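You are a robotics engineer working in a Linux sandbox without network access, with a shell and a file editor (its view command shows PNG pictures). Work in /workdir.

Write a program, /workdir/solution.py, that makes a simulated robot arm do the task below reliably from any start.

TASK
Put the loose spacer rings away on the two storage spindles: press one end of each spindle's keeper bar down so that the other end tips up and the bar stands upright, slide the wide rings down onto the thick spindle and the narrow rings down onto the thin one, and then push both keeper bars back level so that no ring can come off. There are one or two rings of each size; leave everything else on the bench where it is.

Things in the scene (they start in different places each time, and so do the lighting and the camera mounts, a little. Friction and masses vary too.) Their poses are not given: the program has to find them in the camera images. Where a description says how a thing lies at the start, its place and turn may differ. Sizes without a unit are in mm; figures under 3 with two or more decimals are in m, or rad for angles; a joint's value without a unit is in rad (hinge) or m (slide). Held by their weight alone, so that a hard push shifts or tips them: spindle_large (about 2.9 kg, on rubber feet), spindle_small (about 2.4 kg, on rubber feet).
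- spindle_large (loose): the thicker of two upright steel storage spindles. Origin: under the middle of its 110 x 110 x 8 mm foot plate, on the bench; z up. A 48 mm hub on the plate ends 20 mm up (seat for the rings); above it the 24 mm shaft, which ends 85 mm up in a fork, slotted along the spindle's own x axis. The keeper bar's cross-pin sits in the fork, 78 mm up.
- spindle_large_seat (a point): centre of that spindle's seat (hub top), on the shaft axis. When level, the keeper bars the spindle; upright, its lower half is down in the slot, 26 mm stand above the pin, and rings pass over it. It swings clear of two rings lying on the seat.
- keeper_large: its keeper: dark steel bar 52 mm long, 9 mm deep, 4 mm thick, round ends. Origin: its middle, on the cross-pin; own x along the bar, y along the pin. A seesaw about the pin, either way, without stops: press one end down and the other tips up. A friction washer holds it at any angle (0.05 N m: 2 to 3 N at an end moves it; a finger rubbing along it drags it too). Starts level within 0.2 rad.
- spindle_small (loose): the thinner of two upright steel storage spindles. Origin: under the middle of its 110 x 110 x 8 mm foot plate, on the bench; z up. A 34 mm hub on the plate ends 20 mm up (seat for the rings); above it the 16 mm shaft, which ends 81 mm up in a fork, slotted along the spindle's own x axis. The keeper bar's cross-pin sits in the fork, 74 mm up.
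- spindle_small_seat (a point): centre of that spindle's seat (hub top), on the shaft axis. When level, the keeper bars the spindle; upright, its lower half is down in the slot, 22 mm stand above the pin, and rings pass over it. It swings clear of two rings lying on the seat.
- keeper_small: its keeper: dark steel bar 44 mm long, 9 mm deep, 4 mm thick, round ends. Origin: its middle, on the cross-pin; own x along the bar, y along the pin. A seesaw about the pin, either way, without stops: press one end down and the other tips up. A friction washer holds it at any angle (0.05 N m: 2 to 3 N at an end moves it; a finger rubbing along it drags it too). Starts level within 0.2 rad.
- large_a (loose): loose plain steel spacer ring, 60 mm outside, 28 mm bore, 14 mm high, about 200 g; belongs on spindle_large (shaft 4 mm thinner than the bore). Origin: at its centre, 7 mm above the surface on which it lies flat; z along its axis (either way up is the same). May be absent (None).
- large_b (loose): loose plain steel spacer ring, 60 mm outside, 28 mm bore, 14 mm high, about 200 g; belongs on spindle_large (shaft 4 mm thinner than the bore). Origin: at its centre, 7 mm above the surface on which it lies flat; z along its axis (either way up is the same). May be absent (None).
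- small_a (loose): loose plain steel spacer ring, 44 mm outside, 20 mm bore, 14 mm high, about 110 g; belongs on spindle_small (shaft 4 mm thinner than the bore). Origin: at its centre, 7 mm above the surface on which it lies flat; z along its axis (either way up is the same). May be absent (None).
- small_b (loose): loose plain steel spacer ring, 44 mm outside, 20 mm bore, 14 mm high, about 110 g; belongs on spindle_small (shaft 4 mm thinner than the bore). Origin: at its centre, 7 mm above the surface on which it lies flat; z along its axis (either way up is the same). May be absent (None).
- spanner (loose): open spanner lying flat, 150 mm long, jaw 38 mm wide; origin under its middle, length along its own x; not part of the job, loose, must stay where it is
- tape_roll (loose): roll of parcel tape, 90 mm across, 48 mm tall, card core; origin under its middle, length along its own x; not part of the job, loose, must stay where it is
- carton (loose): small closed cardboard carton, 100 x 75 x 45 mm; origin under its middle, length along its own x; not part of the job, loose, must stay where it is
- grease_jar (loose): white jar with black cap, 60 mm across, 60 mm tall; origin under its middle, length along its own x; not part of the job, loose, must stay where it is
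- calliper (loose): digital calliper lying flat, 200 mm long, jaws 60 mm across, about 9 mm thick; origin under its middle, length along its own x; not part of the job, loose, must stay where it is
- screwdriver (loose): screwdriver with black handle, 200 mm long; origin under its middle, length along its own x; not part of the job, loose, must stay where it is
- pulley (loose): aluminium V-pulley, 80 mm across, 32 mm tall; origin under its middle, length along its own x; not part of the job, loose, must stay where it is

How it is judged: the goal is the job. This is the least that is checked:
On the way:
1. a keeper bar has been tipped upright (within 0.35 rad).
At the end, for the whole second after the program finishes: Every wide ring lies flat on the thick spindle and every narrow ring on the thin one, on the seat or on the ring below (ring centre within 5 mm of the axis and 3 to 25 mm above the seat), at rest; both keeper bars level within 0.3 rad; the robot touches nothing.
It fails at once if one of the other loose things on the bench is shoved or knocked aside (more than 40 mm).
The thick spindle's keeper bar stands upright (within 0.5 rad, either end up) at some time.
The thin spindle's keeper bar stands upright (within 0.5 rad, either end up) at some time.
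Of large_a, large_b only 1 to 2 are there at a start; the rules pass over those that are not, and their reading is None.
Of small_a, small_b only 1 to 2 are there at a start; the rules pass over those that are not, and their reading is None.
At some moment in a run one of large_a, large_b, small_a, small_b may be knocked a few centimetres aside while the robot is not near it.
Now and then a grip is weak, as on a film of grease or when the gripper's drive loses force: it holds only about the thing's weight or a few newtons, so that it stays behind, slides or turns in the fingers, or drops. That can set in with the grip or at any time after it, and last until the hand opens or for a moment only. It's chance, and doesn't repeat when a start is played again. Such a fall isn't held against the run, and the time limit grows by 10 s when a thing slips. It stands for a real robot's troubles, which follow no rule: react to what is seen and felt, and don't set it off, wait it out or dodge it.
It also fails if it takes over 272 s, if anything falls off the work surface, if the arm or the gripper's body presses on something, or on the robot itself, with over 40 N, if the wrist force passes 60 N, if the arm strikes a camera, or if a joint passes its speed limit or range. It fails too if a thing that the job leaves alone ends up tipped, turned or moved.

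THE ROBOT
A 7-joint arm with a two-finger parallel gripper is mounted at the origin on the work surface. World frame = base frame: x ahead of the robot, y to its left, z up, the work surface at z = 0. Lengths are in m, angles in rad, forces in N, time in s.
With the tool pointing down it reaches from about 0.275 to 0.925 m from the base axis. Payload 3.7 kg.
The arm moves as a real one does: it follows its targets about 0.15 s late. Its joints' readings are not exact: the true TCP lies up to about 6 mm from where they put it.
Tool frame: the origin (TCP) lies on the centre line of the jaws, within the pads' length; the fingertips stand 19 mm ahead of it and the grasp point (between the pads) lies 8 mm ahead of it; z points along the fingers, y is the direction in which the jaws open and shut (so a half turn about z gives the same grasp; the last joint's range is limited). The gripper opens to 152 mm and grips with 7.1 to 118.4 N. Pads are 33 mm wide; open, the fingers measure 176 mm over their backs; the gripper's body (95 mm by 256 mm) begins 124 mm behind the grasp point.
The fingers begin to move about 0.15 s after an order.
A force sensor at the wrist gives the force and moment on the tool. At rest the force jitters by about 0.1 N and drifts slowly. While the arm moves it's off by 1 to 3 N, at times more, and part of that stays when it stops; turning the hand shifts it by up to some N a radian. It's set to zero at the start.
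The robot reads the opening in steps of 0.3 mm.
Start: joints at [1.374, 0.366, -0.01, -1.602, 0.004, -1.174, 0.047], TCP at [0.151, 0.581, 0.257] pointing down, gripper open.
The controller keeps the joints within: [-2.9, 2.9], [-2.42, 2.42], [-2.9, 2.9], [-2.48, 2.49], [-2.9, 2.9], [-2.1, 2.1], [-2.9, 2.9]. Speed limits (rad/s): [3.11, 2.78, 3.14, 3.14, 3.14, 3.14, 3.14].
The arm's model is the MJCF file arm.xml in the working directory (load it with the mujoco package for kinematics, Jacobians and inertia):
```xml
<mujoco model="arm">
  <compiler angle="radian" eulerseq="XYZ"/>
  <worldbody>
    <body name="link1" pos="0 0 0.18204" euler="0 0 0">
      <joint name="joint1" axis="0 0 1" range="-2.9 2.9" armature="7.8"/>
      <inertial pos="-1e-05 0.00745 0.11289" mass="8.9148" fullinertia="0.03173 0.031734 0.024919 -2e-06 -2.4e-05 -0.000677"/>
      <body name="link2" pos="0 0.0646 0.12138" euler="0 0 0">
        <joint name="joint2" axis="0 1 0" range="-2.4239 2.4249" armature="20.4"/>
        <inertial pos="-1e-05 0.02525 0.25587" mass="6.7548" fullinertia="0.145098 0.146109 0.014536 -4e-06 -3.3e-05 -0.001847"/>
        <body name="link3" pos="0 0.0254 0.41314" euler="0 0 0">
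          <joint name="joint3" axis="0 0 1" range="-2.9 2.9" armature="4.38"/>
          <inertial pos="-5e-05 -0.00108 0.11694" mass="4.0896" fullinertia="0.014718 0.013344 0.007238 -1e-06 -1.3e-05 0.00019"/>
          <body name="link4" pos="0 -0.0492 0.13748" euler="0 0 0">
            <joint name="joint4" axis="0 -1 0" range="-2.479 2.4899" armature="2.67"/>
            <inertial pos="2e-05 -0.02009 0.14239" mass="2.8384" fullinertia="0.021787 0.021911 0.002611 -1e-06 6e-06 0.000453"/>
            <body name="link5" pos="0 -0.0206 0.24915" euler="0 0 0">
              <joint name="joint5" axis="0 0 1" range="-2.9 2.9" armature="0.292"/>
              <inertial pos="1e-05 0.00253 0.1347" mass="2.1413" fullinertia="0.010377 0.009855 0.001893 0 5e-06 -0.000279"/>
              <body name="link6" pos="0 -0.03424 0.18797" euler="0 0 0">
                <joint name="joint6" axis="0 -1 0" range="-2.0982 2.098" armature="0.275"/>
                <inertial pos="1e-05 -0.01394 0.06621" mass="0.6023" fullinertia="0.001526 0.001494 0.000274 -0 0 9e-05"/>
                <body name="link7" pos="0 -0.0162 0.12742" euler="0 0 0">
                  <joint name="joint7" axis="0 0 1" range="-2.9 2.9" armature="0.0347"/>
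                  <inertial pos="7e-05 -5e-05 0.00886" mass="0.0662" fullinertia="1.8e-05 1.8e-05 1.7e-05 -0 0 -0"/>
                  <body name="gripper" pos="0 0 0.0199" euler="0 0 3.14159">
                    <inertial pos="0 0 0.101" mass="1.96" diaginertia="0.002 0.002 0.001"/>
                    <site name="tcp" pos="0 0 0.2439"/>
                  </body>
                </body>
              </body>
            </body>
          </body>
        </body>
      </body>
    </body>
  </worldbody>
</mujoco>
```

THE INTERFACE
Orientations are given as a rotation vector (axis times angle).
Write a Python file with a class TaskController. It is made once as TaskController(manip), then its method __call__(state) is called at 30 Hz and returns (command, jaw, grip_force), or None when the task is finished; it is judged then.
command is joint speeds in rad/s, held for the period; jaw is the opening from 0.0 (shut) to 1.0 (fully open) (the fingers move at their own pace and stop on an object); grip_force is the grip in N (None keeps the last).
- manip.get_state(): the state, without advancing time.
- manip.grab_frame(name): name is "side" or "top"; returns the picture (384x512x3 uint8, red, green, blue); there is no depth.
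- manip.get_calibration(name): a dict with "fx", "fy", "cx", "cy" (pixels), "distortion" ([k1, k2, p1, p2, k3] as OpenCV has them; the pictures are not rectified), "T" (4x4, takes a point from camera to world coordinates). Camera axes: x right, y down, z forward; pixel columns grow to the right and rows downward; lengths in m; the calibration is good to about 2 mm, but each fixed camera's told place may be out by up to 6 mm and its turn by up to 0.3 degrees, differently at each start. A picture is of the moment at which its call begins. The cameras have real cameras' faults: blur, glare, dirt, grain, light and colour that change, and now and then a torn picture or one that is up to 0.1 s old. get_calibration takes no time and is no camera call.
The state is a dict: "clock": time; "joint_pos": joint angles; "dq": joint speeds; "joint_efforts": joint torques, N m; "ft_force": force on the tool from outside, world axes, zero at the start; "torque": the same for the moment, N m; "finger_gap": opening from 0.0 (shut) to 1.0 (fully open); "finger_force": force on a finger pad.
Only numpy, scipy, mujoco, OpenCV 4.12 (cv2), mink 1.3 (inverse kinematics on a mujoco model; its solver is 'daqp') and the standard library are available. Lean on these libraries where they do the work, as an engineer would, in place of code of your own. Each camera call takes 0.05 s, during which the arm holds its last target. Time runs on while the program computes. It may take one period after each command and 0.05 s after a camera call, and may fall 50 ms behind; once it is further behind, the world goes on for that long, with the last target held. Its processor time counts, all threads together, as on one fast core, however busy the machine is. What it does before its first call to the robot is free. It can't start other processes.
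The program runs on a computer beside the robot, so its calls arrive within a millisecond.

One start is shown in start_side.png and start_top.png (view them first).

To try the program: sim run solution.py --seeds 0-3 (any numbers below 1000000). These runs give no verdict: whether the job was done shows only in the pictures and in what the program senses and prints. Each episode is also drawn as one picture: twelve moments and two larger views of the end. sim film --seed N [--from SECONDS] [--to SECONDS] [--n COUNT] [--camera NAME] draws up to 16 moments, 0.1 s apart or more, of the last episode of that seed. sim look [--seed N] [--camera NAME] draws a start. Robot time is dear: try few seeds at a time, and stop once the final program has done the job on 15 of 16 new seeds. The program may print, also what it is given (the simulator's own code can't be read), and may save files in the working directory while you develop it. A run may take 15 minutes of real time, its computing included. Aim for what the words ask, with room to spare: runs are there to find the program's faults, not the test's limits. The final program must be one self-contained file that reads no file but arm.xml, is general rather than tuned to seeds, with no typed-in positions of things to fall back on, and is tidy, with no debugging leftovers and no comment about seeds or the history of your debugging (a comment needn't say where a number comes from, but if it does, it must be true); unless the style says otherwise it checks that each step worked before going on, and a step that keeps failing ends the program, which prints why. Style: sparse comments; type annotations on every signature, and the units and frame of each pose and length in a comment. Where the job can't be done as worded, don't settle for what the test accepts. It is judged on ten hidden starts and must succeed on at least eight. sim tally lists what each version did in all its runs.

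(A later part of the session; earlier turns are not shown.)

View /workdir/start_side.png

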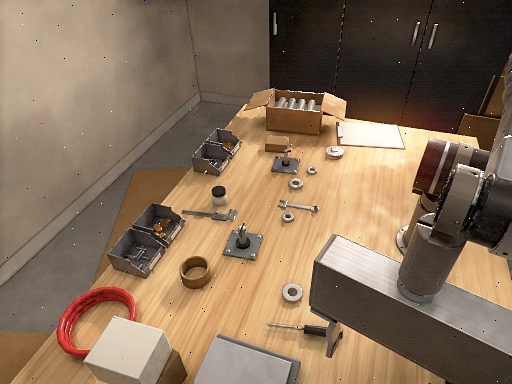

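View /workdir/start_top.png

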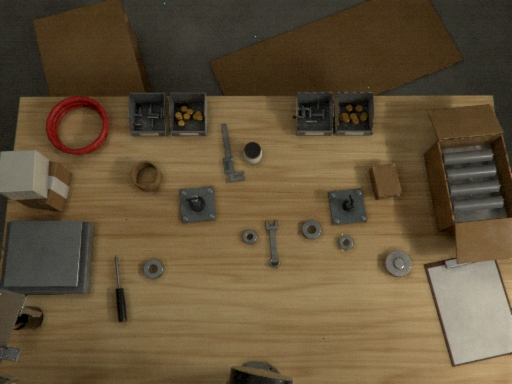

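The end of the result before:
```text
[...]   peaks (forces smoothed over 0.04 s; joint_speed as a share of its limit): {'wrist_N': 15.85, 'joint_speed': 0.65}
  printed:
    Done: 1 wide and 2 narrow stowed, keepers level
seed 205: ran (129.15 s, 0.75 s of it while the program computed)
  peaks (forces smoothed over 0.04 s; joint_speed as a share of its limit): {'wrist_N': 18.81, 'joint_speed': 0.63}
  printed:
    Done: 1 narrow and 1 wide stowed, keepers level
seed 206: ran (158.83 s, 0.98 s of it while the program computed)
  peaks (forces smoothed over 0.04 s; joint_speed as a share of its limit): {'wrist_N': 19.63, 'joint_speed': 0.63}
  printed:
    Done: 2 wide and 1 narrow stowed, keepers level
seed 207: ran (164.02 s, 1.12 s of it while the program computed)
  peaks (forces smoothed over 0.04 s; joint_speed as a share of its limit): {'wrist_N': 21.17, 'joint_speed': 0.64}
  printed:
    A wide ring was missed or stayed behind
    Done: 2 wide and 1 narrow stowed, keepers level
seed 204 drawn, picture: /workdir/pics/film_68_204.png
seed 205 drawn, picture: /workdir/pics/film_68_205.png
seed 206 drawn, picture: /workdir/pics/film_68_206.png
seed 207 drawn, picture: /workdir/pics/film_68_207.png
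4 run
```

```bash
cd /workdir; cat > ends.py <<'E'
import cv2,glob,sys,numpy as np
o=[]
for k in sys.argv[1:]:
    im=cv2.imread(sorted(glob.glob(f'pics/film_*_{k}.png'))[-1])
    a=cv2.resize(im[790:1040,100:520],None,fx=1.4,fy=1.4,interpolation=cv2.INTER_CUBIC); b=cv2.resize(im[850:1000,810:960],(350,350),interpolation=cv2.INTER_CUBIC)
    t=np.hstack([a,b]); cv2.putText(t,k,(5,20),0,.7,(255,255,255),2); o.append(t)
cv2.imwrite('o.png',np.vstack([np.hstack(o[i:i+2]) for i in range(0,len(o),2)]))
E
python ends.py 200 201 202 203 204 205 206 207
```

View /workdir/o.png

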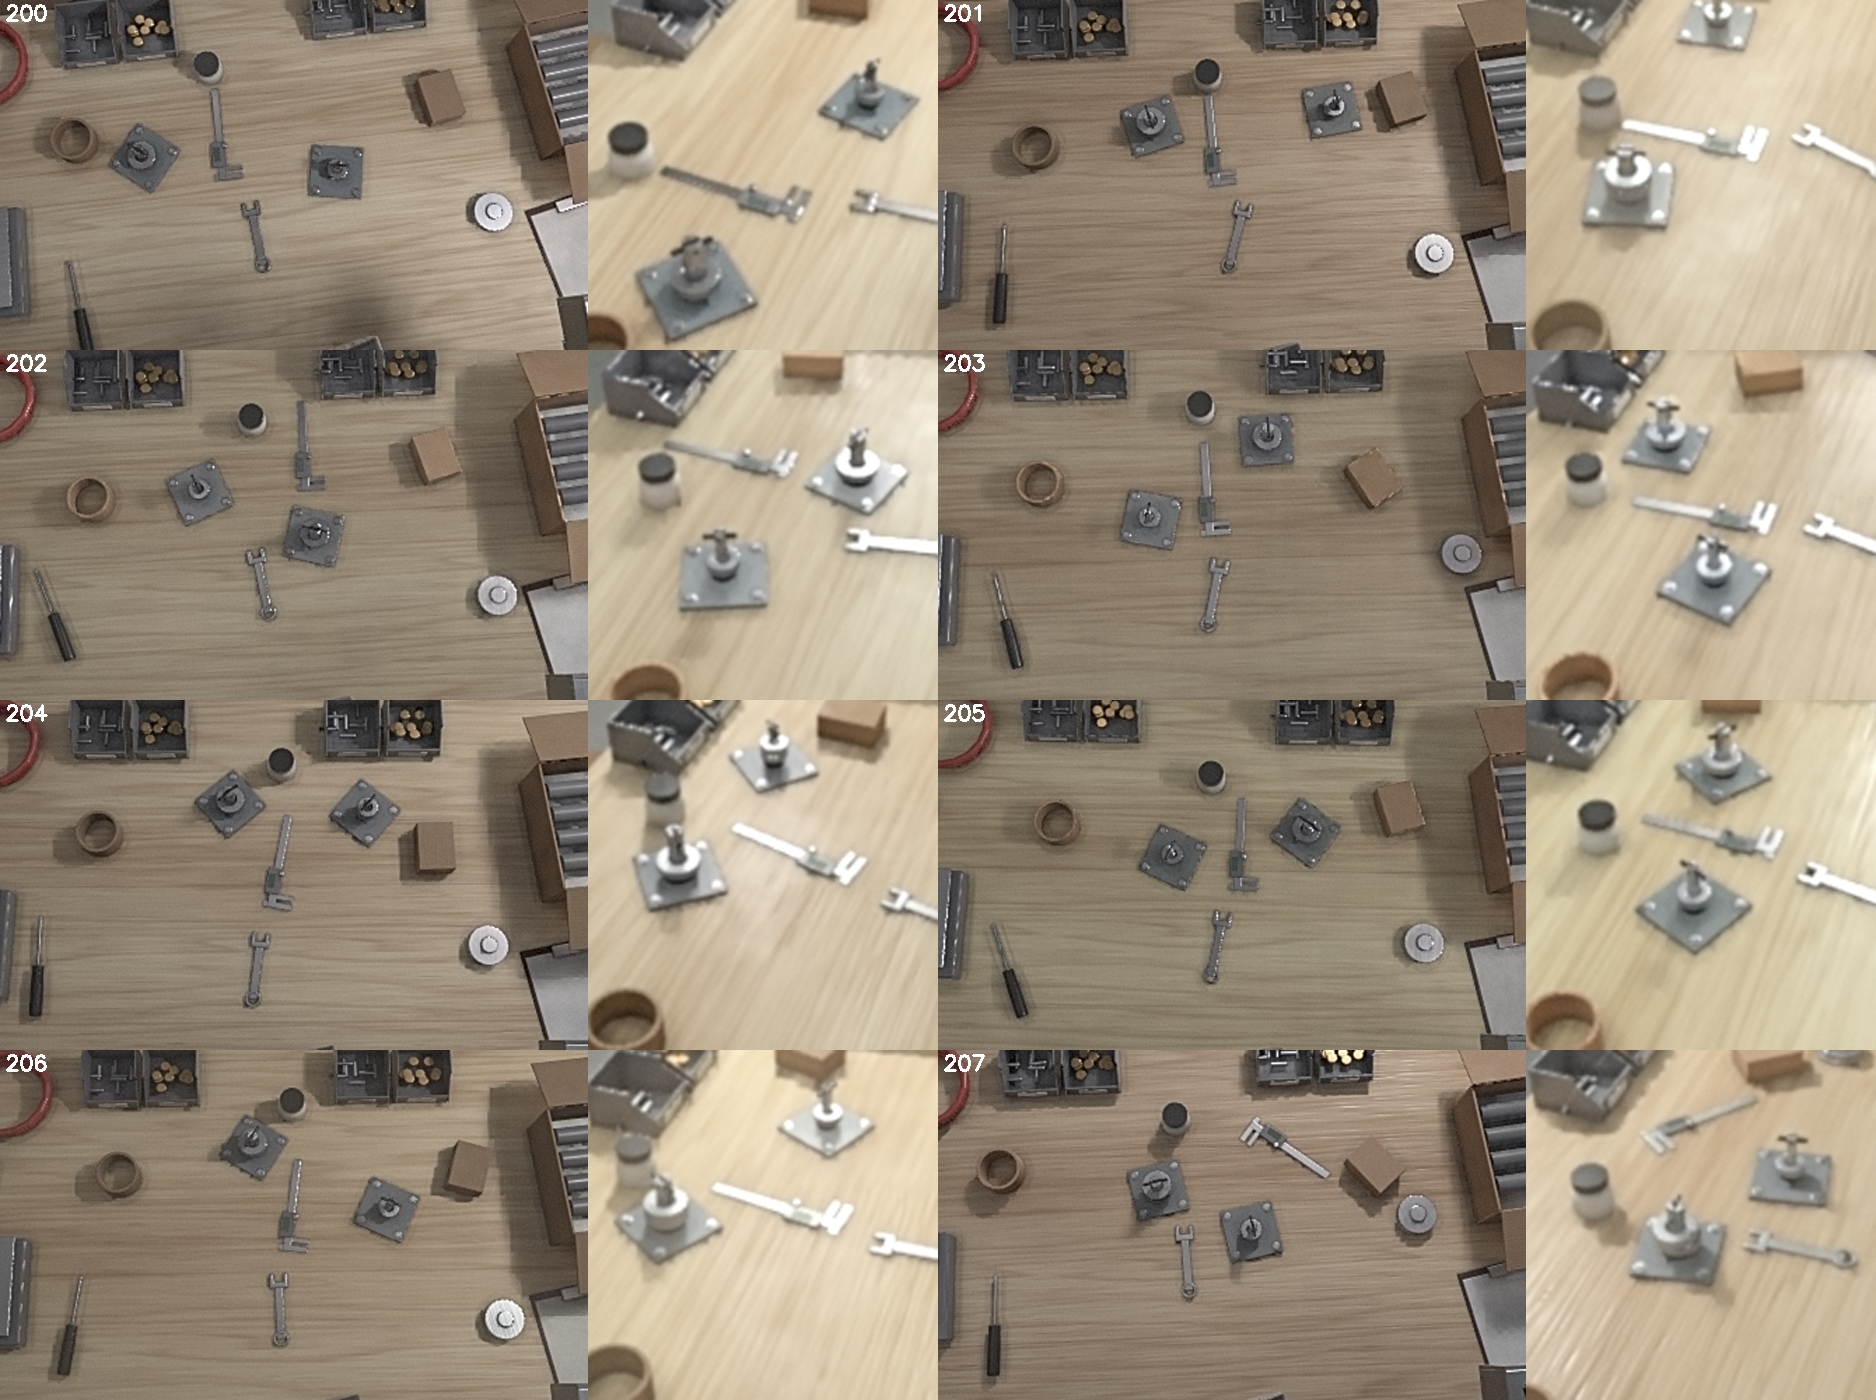

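```bash
cd /workdir; sim run solution.py --seeds 208-211; sim run solution.py --seeds 212-215; python ends.py 208 209 210 211 212 213 214 215
for k in $(seq 200 215); do p=$(sim look --seed $k --camera top | sed 's/picture: //'); cp $p d/start$k.png; done
python - <<'E'
import cv2,glob,numpy as np
o=[]
for k in range(200,216):
    a=cv2.imread(f'd/start{k}.png'); b=cv2.imread(sorted(glob.glob(f'pics/film_*_{k}.png'))[-1])[675:1125,:600]
    a=cv2.resize(a,(600,450)); g=[cv2.GaussianBlur(cv2.cvtColor(x,6).astype(np.float32),(0,0),.8) for x in(a,b)]
    g=[np.clip(x/cv2.GaussianBlur(x,(0,0),40)*130,0,255).astype(np.uint8) for x in g]
    t=np.dstack([g[1],g[1],g[0]])[90:400,70:540].copy(); cv2.putText(t,str(k),(5,20),0,.7,(255,255,255),2); o.append(t)
cv2.imwrite('o1.png',np.vstack([np.hstack(o[i:i+4]) for i in range(0,16,4)]))
E
```

View /workdir/o.png

View /workdir/o1.png

```text
seed 208: ran (182.26 s, 1.12 s of it while the program computed)
  peaks (forces smoothed over 0.04 s; joint_speed as a share of its limit): {'wrist_N': 19.23, 'joint_speed': 0.63}
  printed:
    Done: 2 wide and 2 narrow stowed, keepers level
seed 209: ran (194.43 s, 1.32 s of it while the program computed)
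  peaks (forces smoothed over 0.04 s; joint_speed as a share of its limit): {'wrist_N': 17.27, 'joint_speed': 0.64}
  printed:
    A wide ring was missed or stayed behind
    Done: 2 narrow and 2 wide stowed, keepers level
seed 210: ran (130.92 s, 0.78 s of it while the program computed)
  peaks (forces smoothed over 0.04 s; joint_speed as a share of its limit): {'wrist_N': 15.87, 'joint_speed': 0.64}
  printed:
    Done: 1 wide and 1 narrow stowed, keepers level
seed 211: ran (187.11 s, 1.18 s of it while the program computed)
  peaks (forces smoothed over 0.04 s; joint_speed as a share of its limit): {'wrist_N': 15.77, 'joint_speed': 0.64}
  printed:
    Done: 2 narrow and 2 wide stowed, keepers level
seed 208 drawn, picture: /workdir/pics/film_72_208.png
seed 209 drawn, picture: /workdir/pics/film_72_209.png
seed 210 drawn, picture: /workdir/pics/film_72_210.png
seed 211 drawn, picture: /workdir/pics/film_72_211.png
4 run
seed 212: ran (128.98 s, 0.78 s of it while the program computed)
  peaks (forces smoothed over 0.04 s; joint_speed as a share of its limit): {'wrist_N': 18.41, 'joint_speed': 0.64}
  printed:
    Done: 1 wide and 1 narrow stowed, keepers level
seed 213: ran (155.84 s, 0.96 s of it while the program computed)
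  peaks (forces smoothed over 0.04 s; joint_speed as a share of its limit): {'wrist_N': 18.15, 'joint_speed': 0.64}
  printed:
    Done: 1 wide and 2 narrow stowed, keepers level
seed 214: ran (156.44 s, 0.92 s of it while the program computed)
  peaks (forces smoothed over 0.04 s; joint_speed as a share of its limit): {'wrist_N': 19.46, 'joint_speed': 0.64}
  printed:
    Done: 2 narrow and 1 wide stowed, keepers level
seed 215: ran (183.32 s, 1.15 s of it while the program computed)
  peaks (forces smoothed over 0.04 s; joint_speed as a share of its limit): {'wrist_N': 20.06, 'joint_speed': 0.63}
  printed:
    Done: 2 wide and 2 narrow stowed, keepers level
seed 212 drawn, picture: /workdir/pics/film_76_212.png
seed 213 drawn, picture: /workdir/pics/film_76_213.png
seed 214 drawn, picture: /workdir/pics/film_76_214.png
seed 215 drawn, picture: /workdir/pics/film_76_215.png
4 run
```

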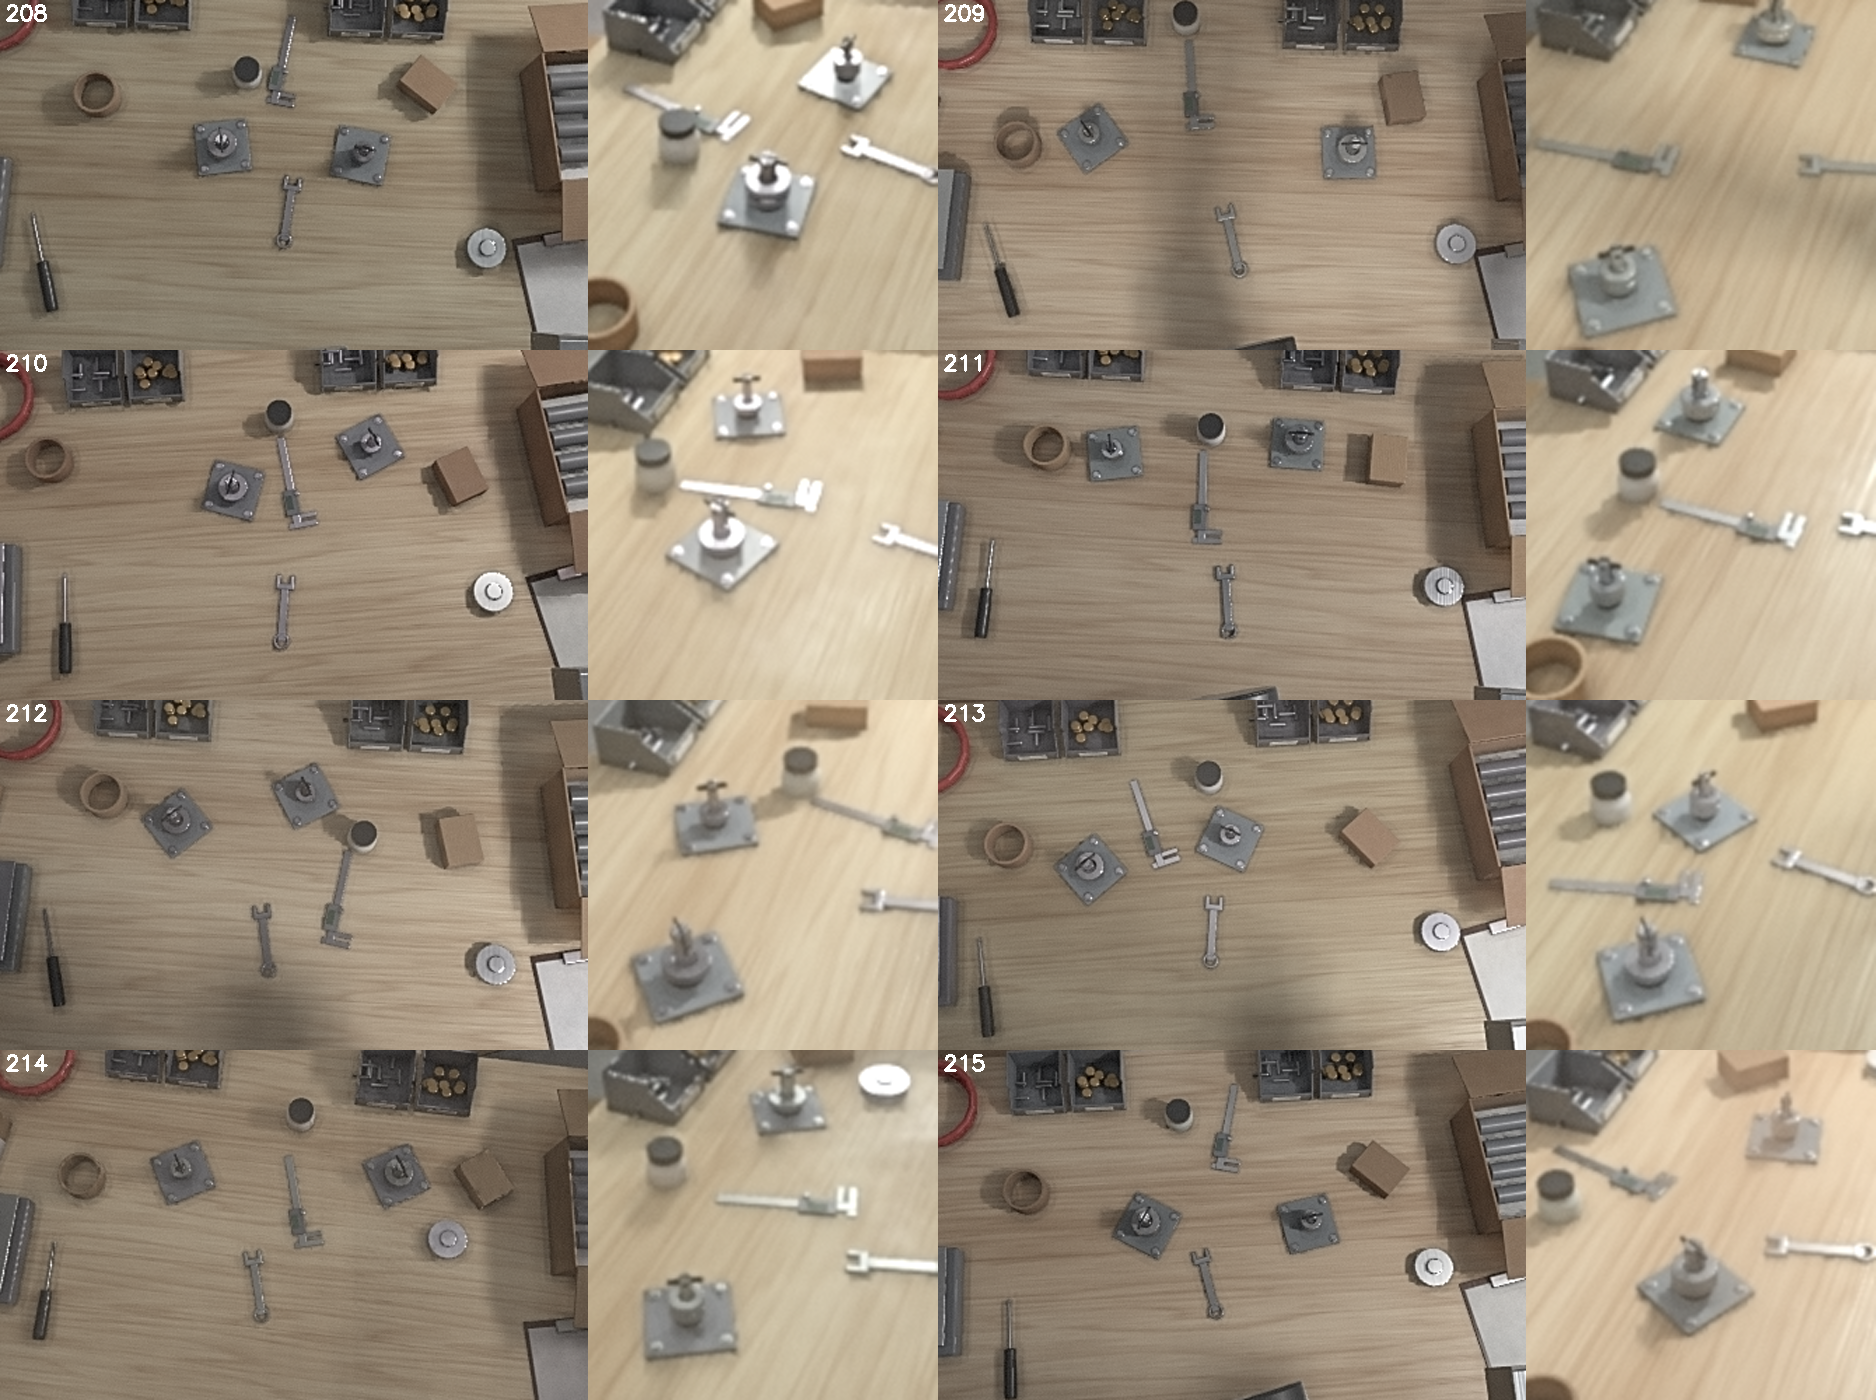

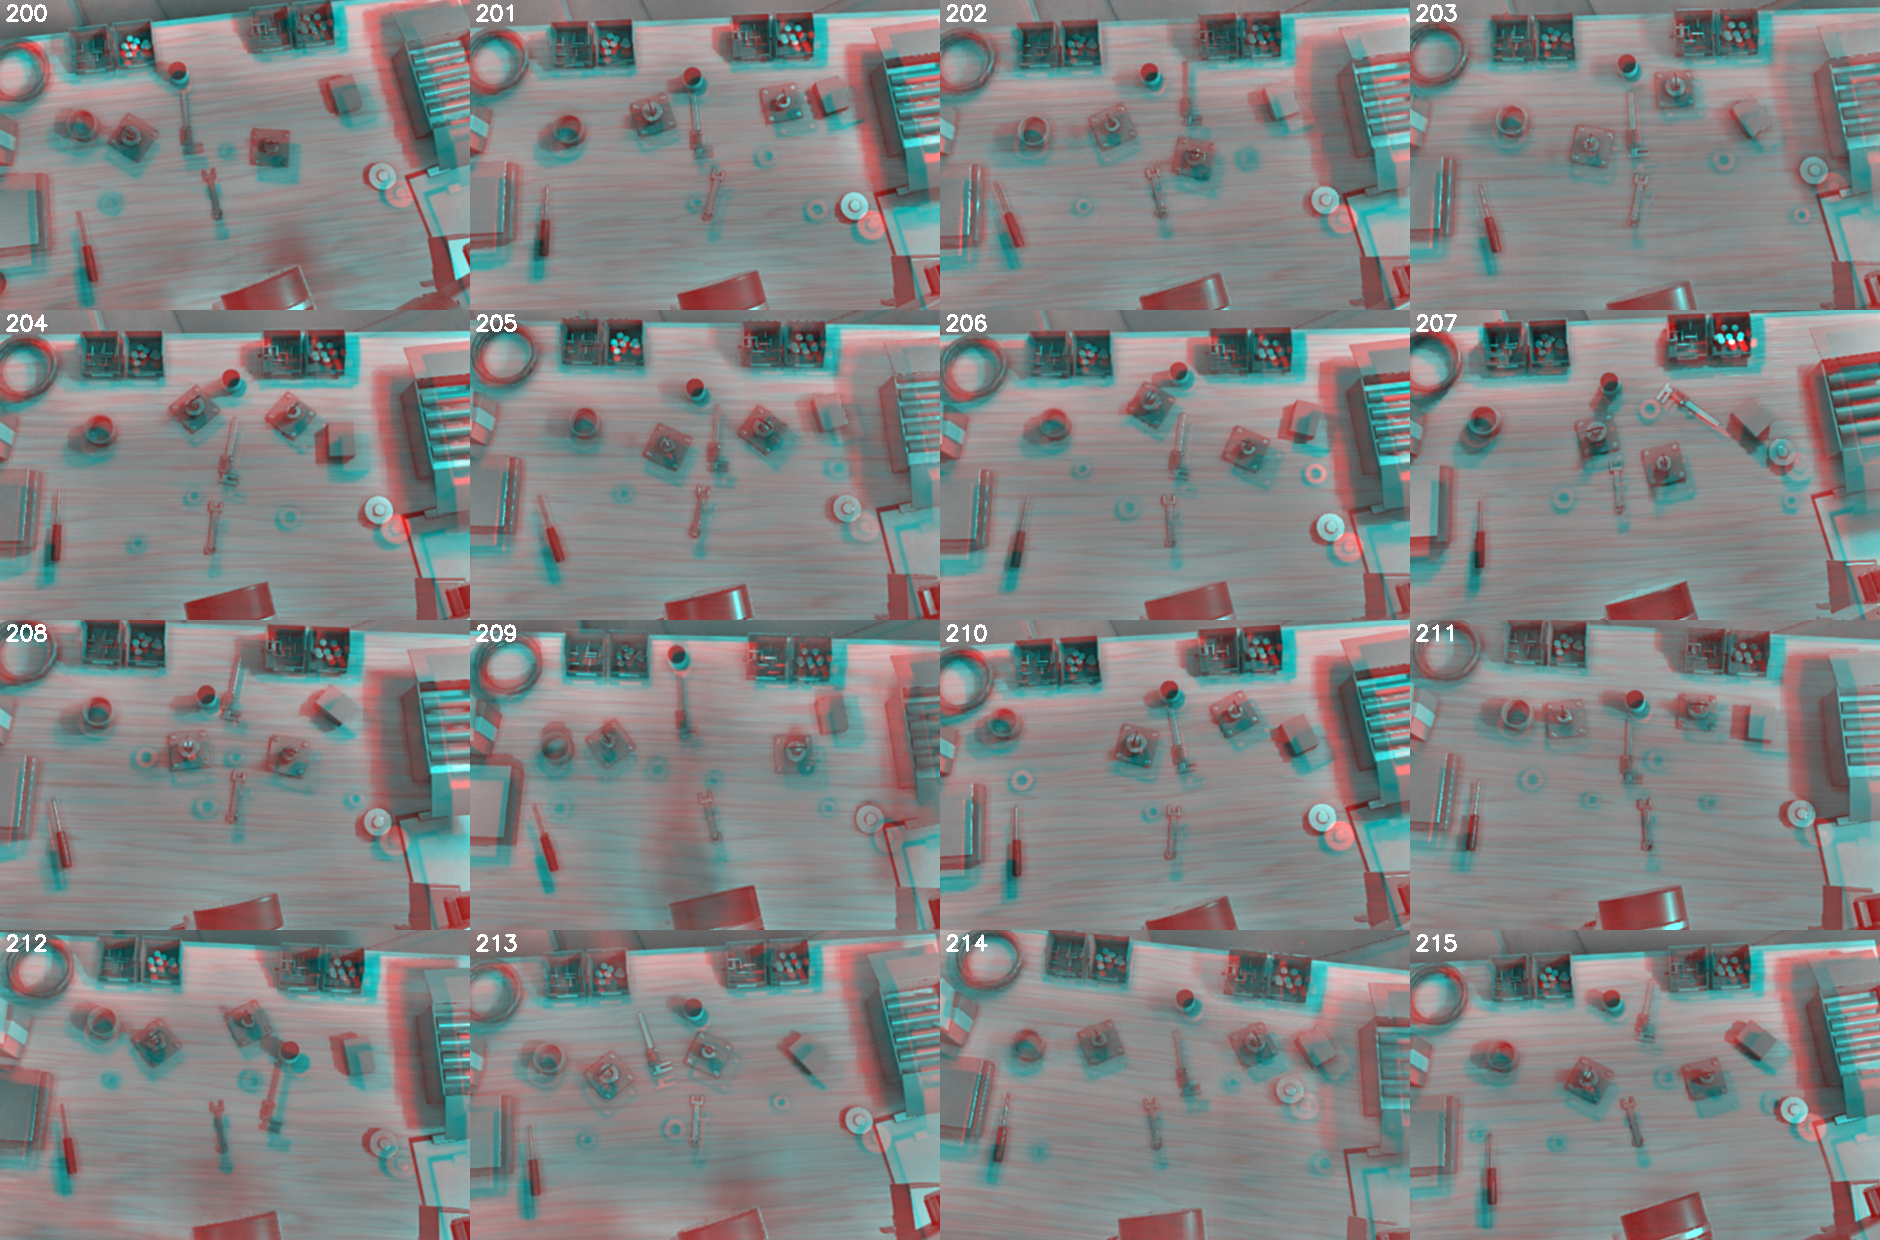

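```bash
cd /workdir; python - <<'E'
import cv2,glob,numpy as np
o=[]
for k in range(200,216):
    a=cv2.imread(f'd/start{k}.png'); b=cv2.imread(sorted(glob.glob(f'pics/film_*_{k}.png'))[-1])[675:1125,:600]
    a=cv2.resize(a,(600,450)); g=[]
    for x in (a,b):
        l=np.log(cv2.GaussianBlur(x,(0,0),.8).astype(np.float32)+8); c=l[...,0]-l[...,2]; c-=np.median(c[120:380,100:500]); g.append(np.clip(c/np.percentile(c[120:380,100:500],97)*170+50,0,255).astype(np.float32))
    W=np.array([[1.07,0,-18],[0,1.07,3]],np.float32); m=np.zeros((450,600),np.uint8); m[60:380,20:580]=1
    for s in (8,3,1): _,W=cv2.findTransformECC(cv2.GaussianBlur(g[1],(0,0),s),cv2.GaussianBlur(g[0],(0,0),s),W,cv2.MOTION_AFFINE,(3,100,1e-5),m,1)
    g[0]=cv2.warpAffine(g[0],W,(600,450),flags=cv2.WARP_INVERSE_MAP|1)
    t=np.dstack([g[1],g[1],g[0]]).astype(np.uint8)[90:400,70:540].copy(); cv2.putText(t,str(k),(5,20),0,.7,(255,255,255),2); o.append(t)
cv2.imwrite('o1.png',np.vstack([np.hstack(o[i:i+4]) for i in range(0,16,4)]))
E
sim tally | tail -15; mkdir -p dev; mv p1.py p2.py p3.py e?.py exp.py dev.py probe.py t*.py v*.py j.py pl.py ends.py log.pkl g*.png dev/; grep -n "print(" solution.py
```

View /workdir/o1.png

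```text
versions 1-2: 12 runs
version 3, exp.py: 1 runs, on seeds 1; peak wrist force 29 N, highest fall 0 mm, largest shift of a thing to be left alone 0 mm
version 4, exp.py: 1 runs, on seeds 1; peak wrist force 16 N, highest fall 0 mm, largest shift of a thing to be left alone 0 mm
version 5, exp.py: 1 runs, on seeds 1; peak wrist force 18 N, highest fall 0 mm, largest shift of a thing to be left alone 0 mm
version 6, exp.py: 1 runs, on seeds 1; peak wrist force 19 N, highest fall 0 mm, largest shift of a thing to be left alone 0 mm
version 7, exp.py: 1 runs, on seeds 1; peak wrist force 61 N, highest fall 0 mm, largest shift of a thing to be left alone 0 mm
version 8, exp.py: 1 runs, on seeds 1; peak wrist force 23 N, highest fall 0 mm, largest shift of a thing to be left alone 0 mm
version 9, exp.py: 2 runs, on seeds 1-2; peak wrist force 18 N, highest fall 0 mm, largest shift of a thing to be left alone 0 mm
version 10, exp.py: 2 runs, on seeds 7,11; peak wrist force 20 N, highest fall 38 mm, largest shift of a thing to be left alone 0 mm
version 11, probe.py: 30 runs, on seeds 100-129; peak wrist force 0 N, highest fall 0 mm, largest shift of a thing to be left alone 0 mm
version 12, exp.py: 4 runs, on seeds 3-6; peak wrist force 23 N, highest fall 36 mm, largest shift of a thing to be left alone 0 mm
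version 13, exp.py: 4 runs, on seeds 7-10; peak wrist force 37 N, highest fall 121 mm, largest shift of a thing to be left alone 0 mm
version 14, solution.py as it stands: 16 runs, on seeds 200-215; peak wrist force 24 N, highest fall 0 mm, largest shift of a thing to be left alone 0 mm
467:            print("Done:", " and ".join(f"{s.stacked} {s.size.name}" for s in self.spindles), "stowed, keepers level")
469:            print("Stopped:", failure)
645:                print(f"A {short[0].size.name} ring is out of sight")
664:            print(f"A {size.name} ring was missed or stayed behind")
676:            print(f"A {size.name} ring will not go on; putting it down to grip it again")
681:            print(f"A {size.name} ring slipped out")
769:            print(f"A {size.name} ring was not felt to seat; checking the stack")
```

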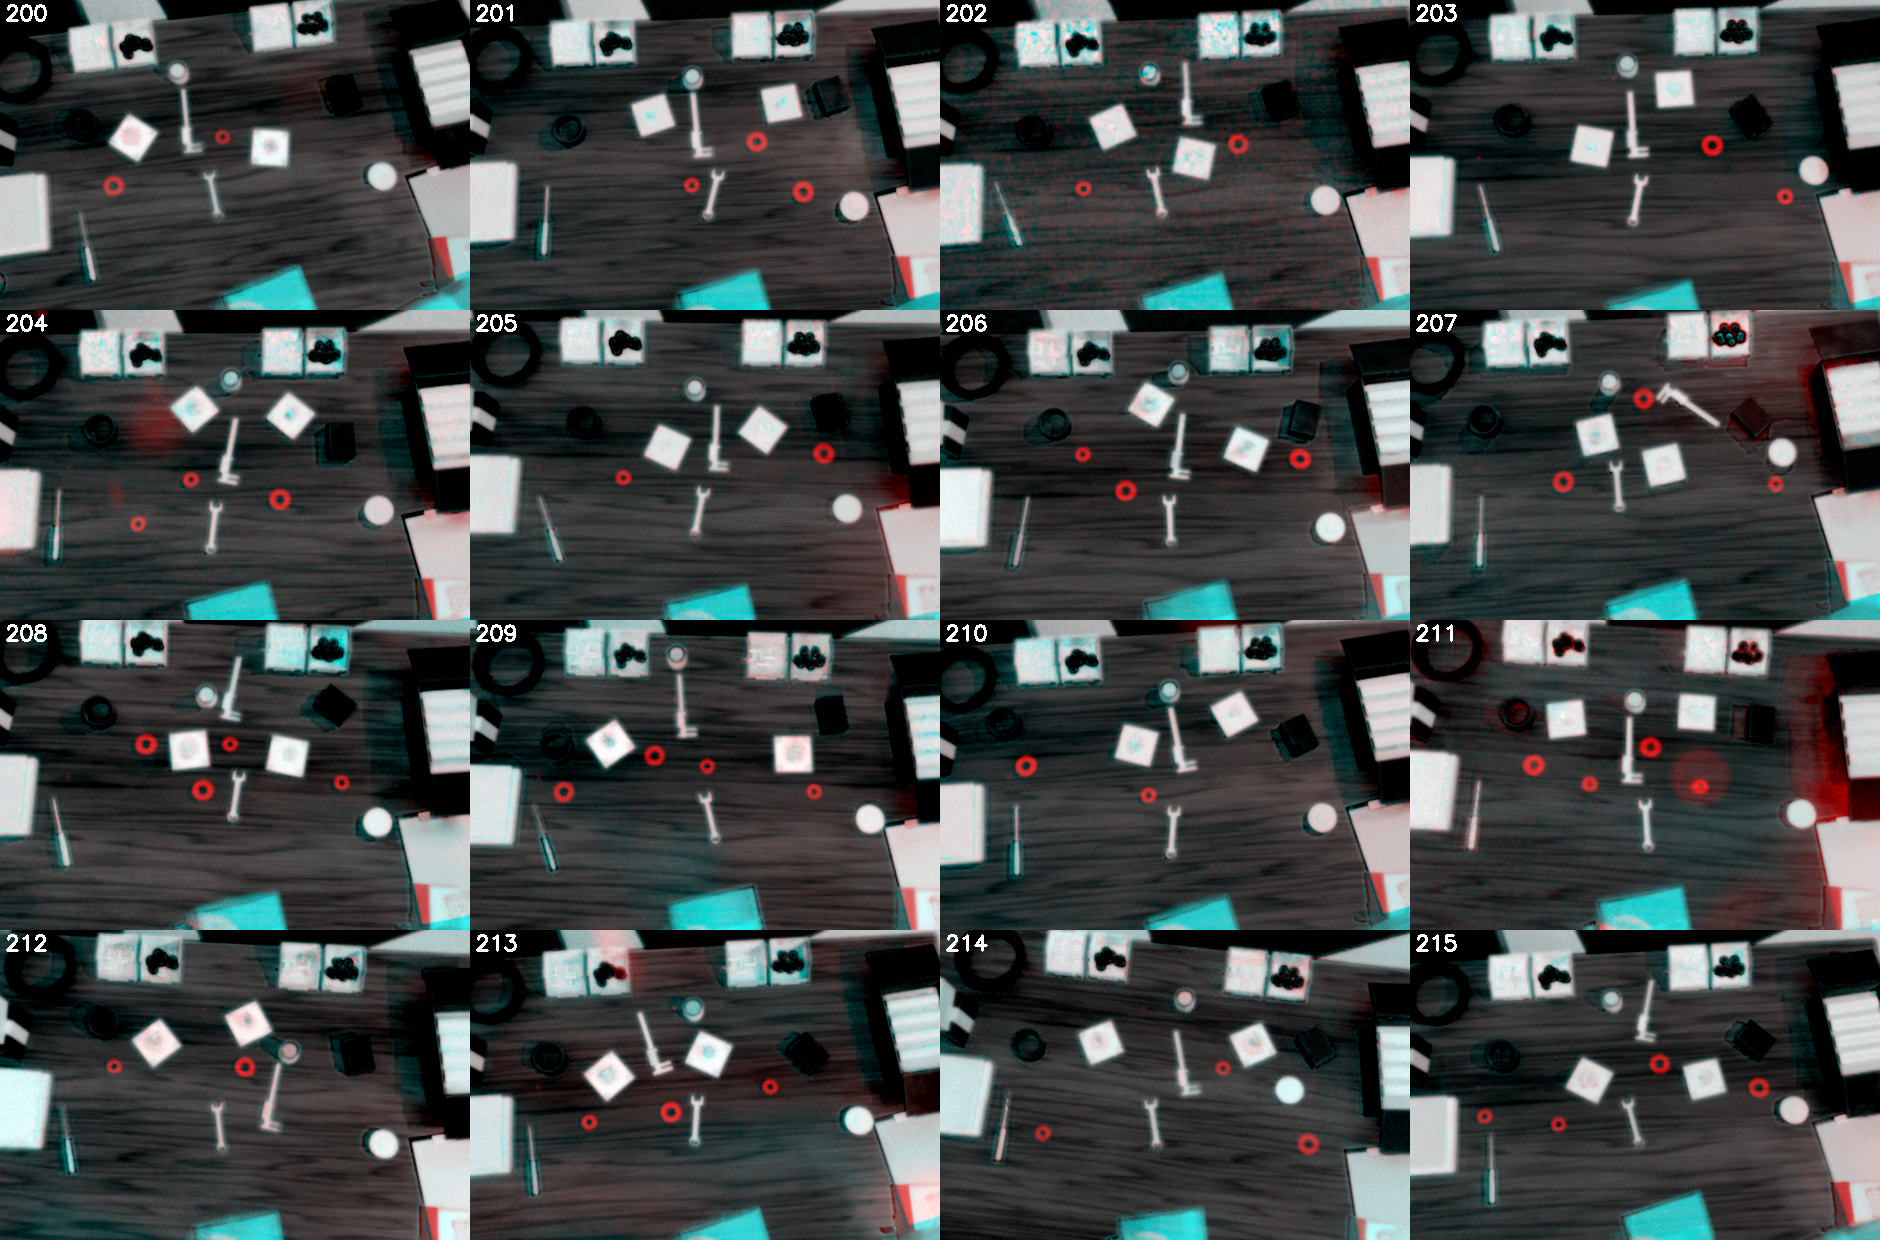

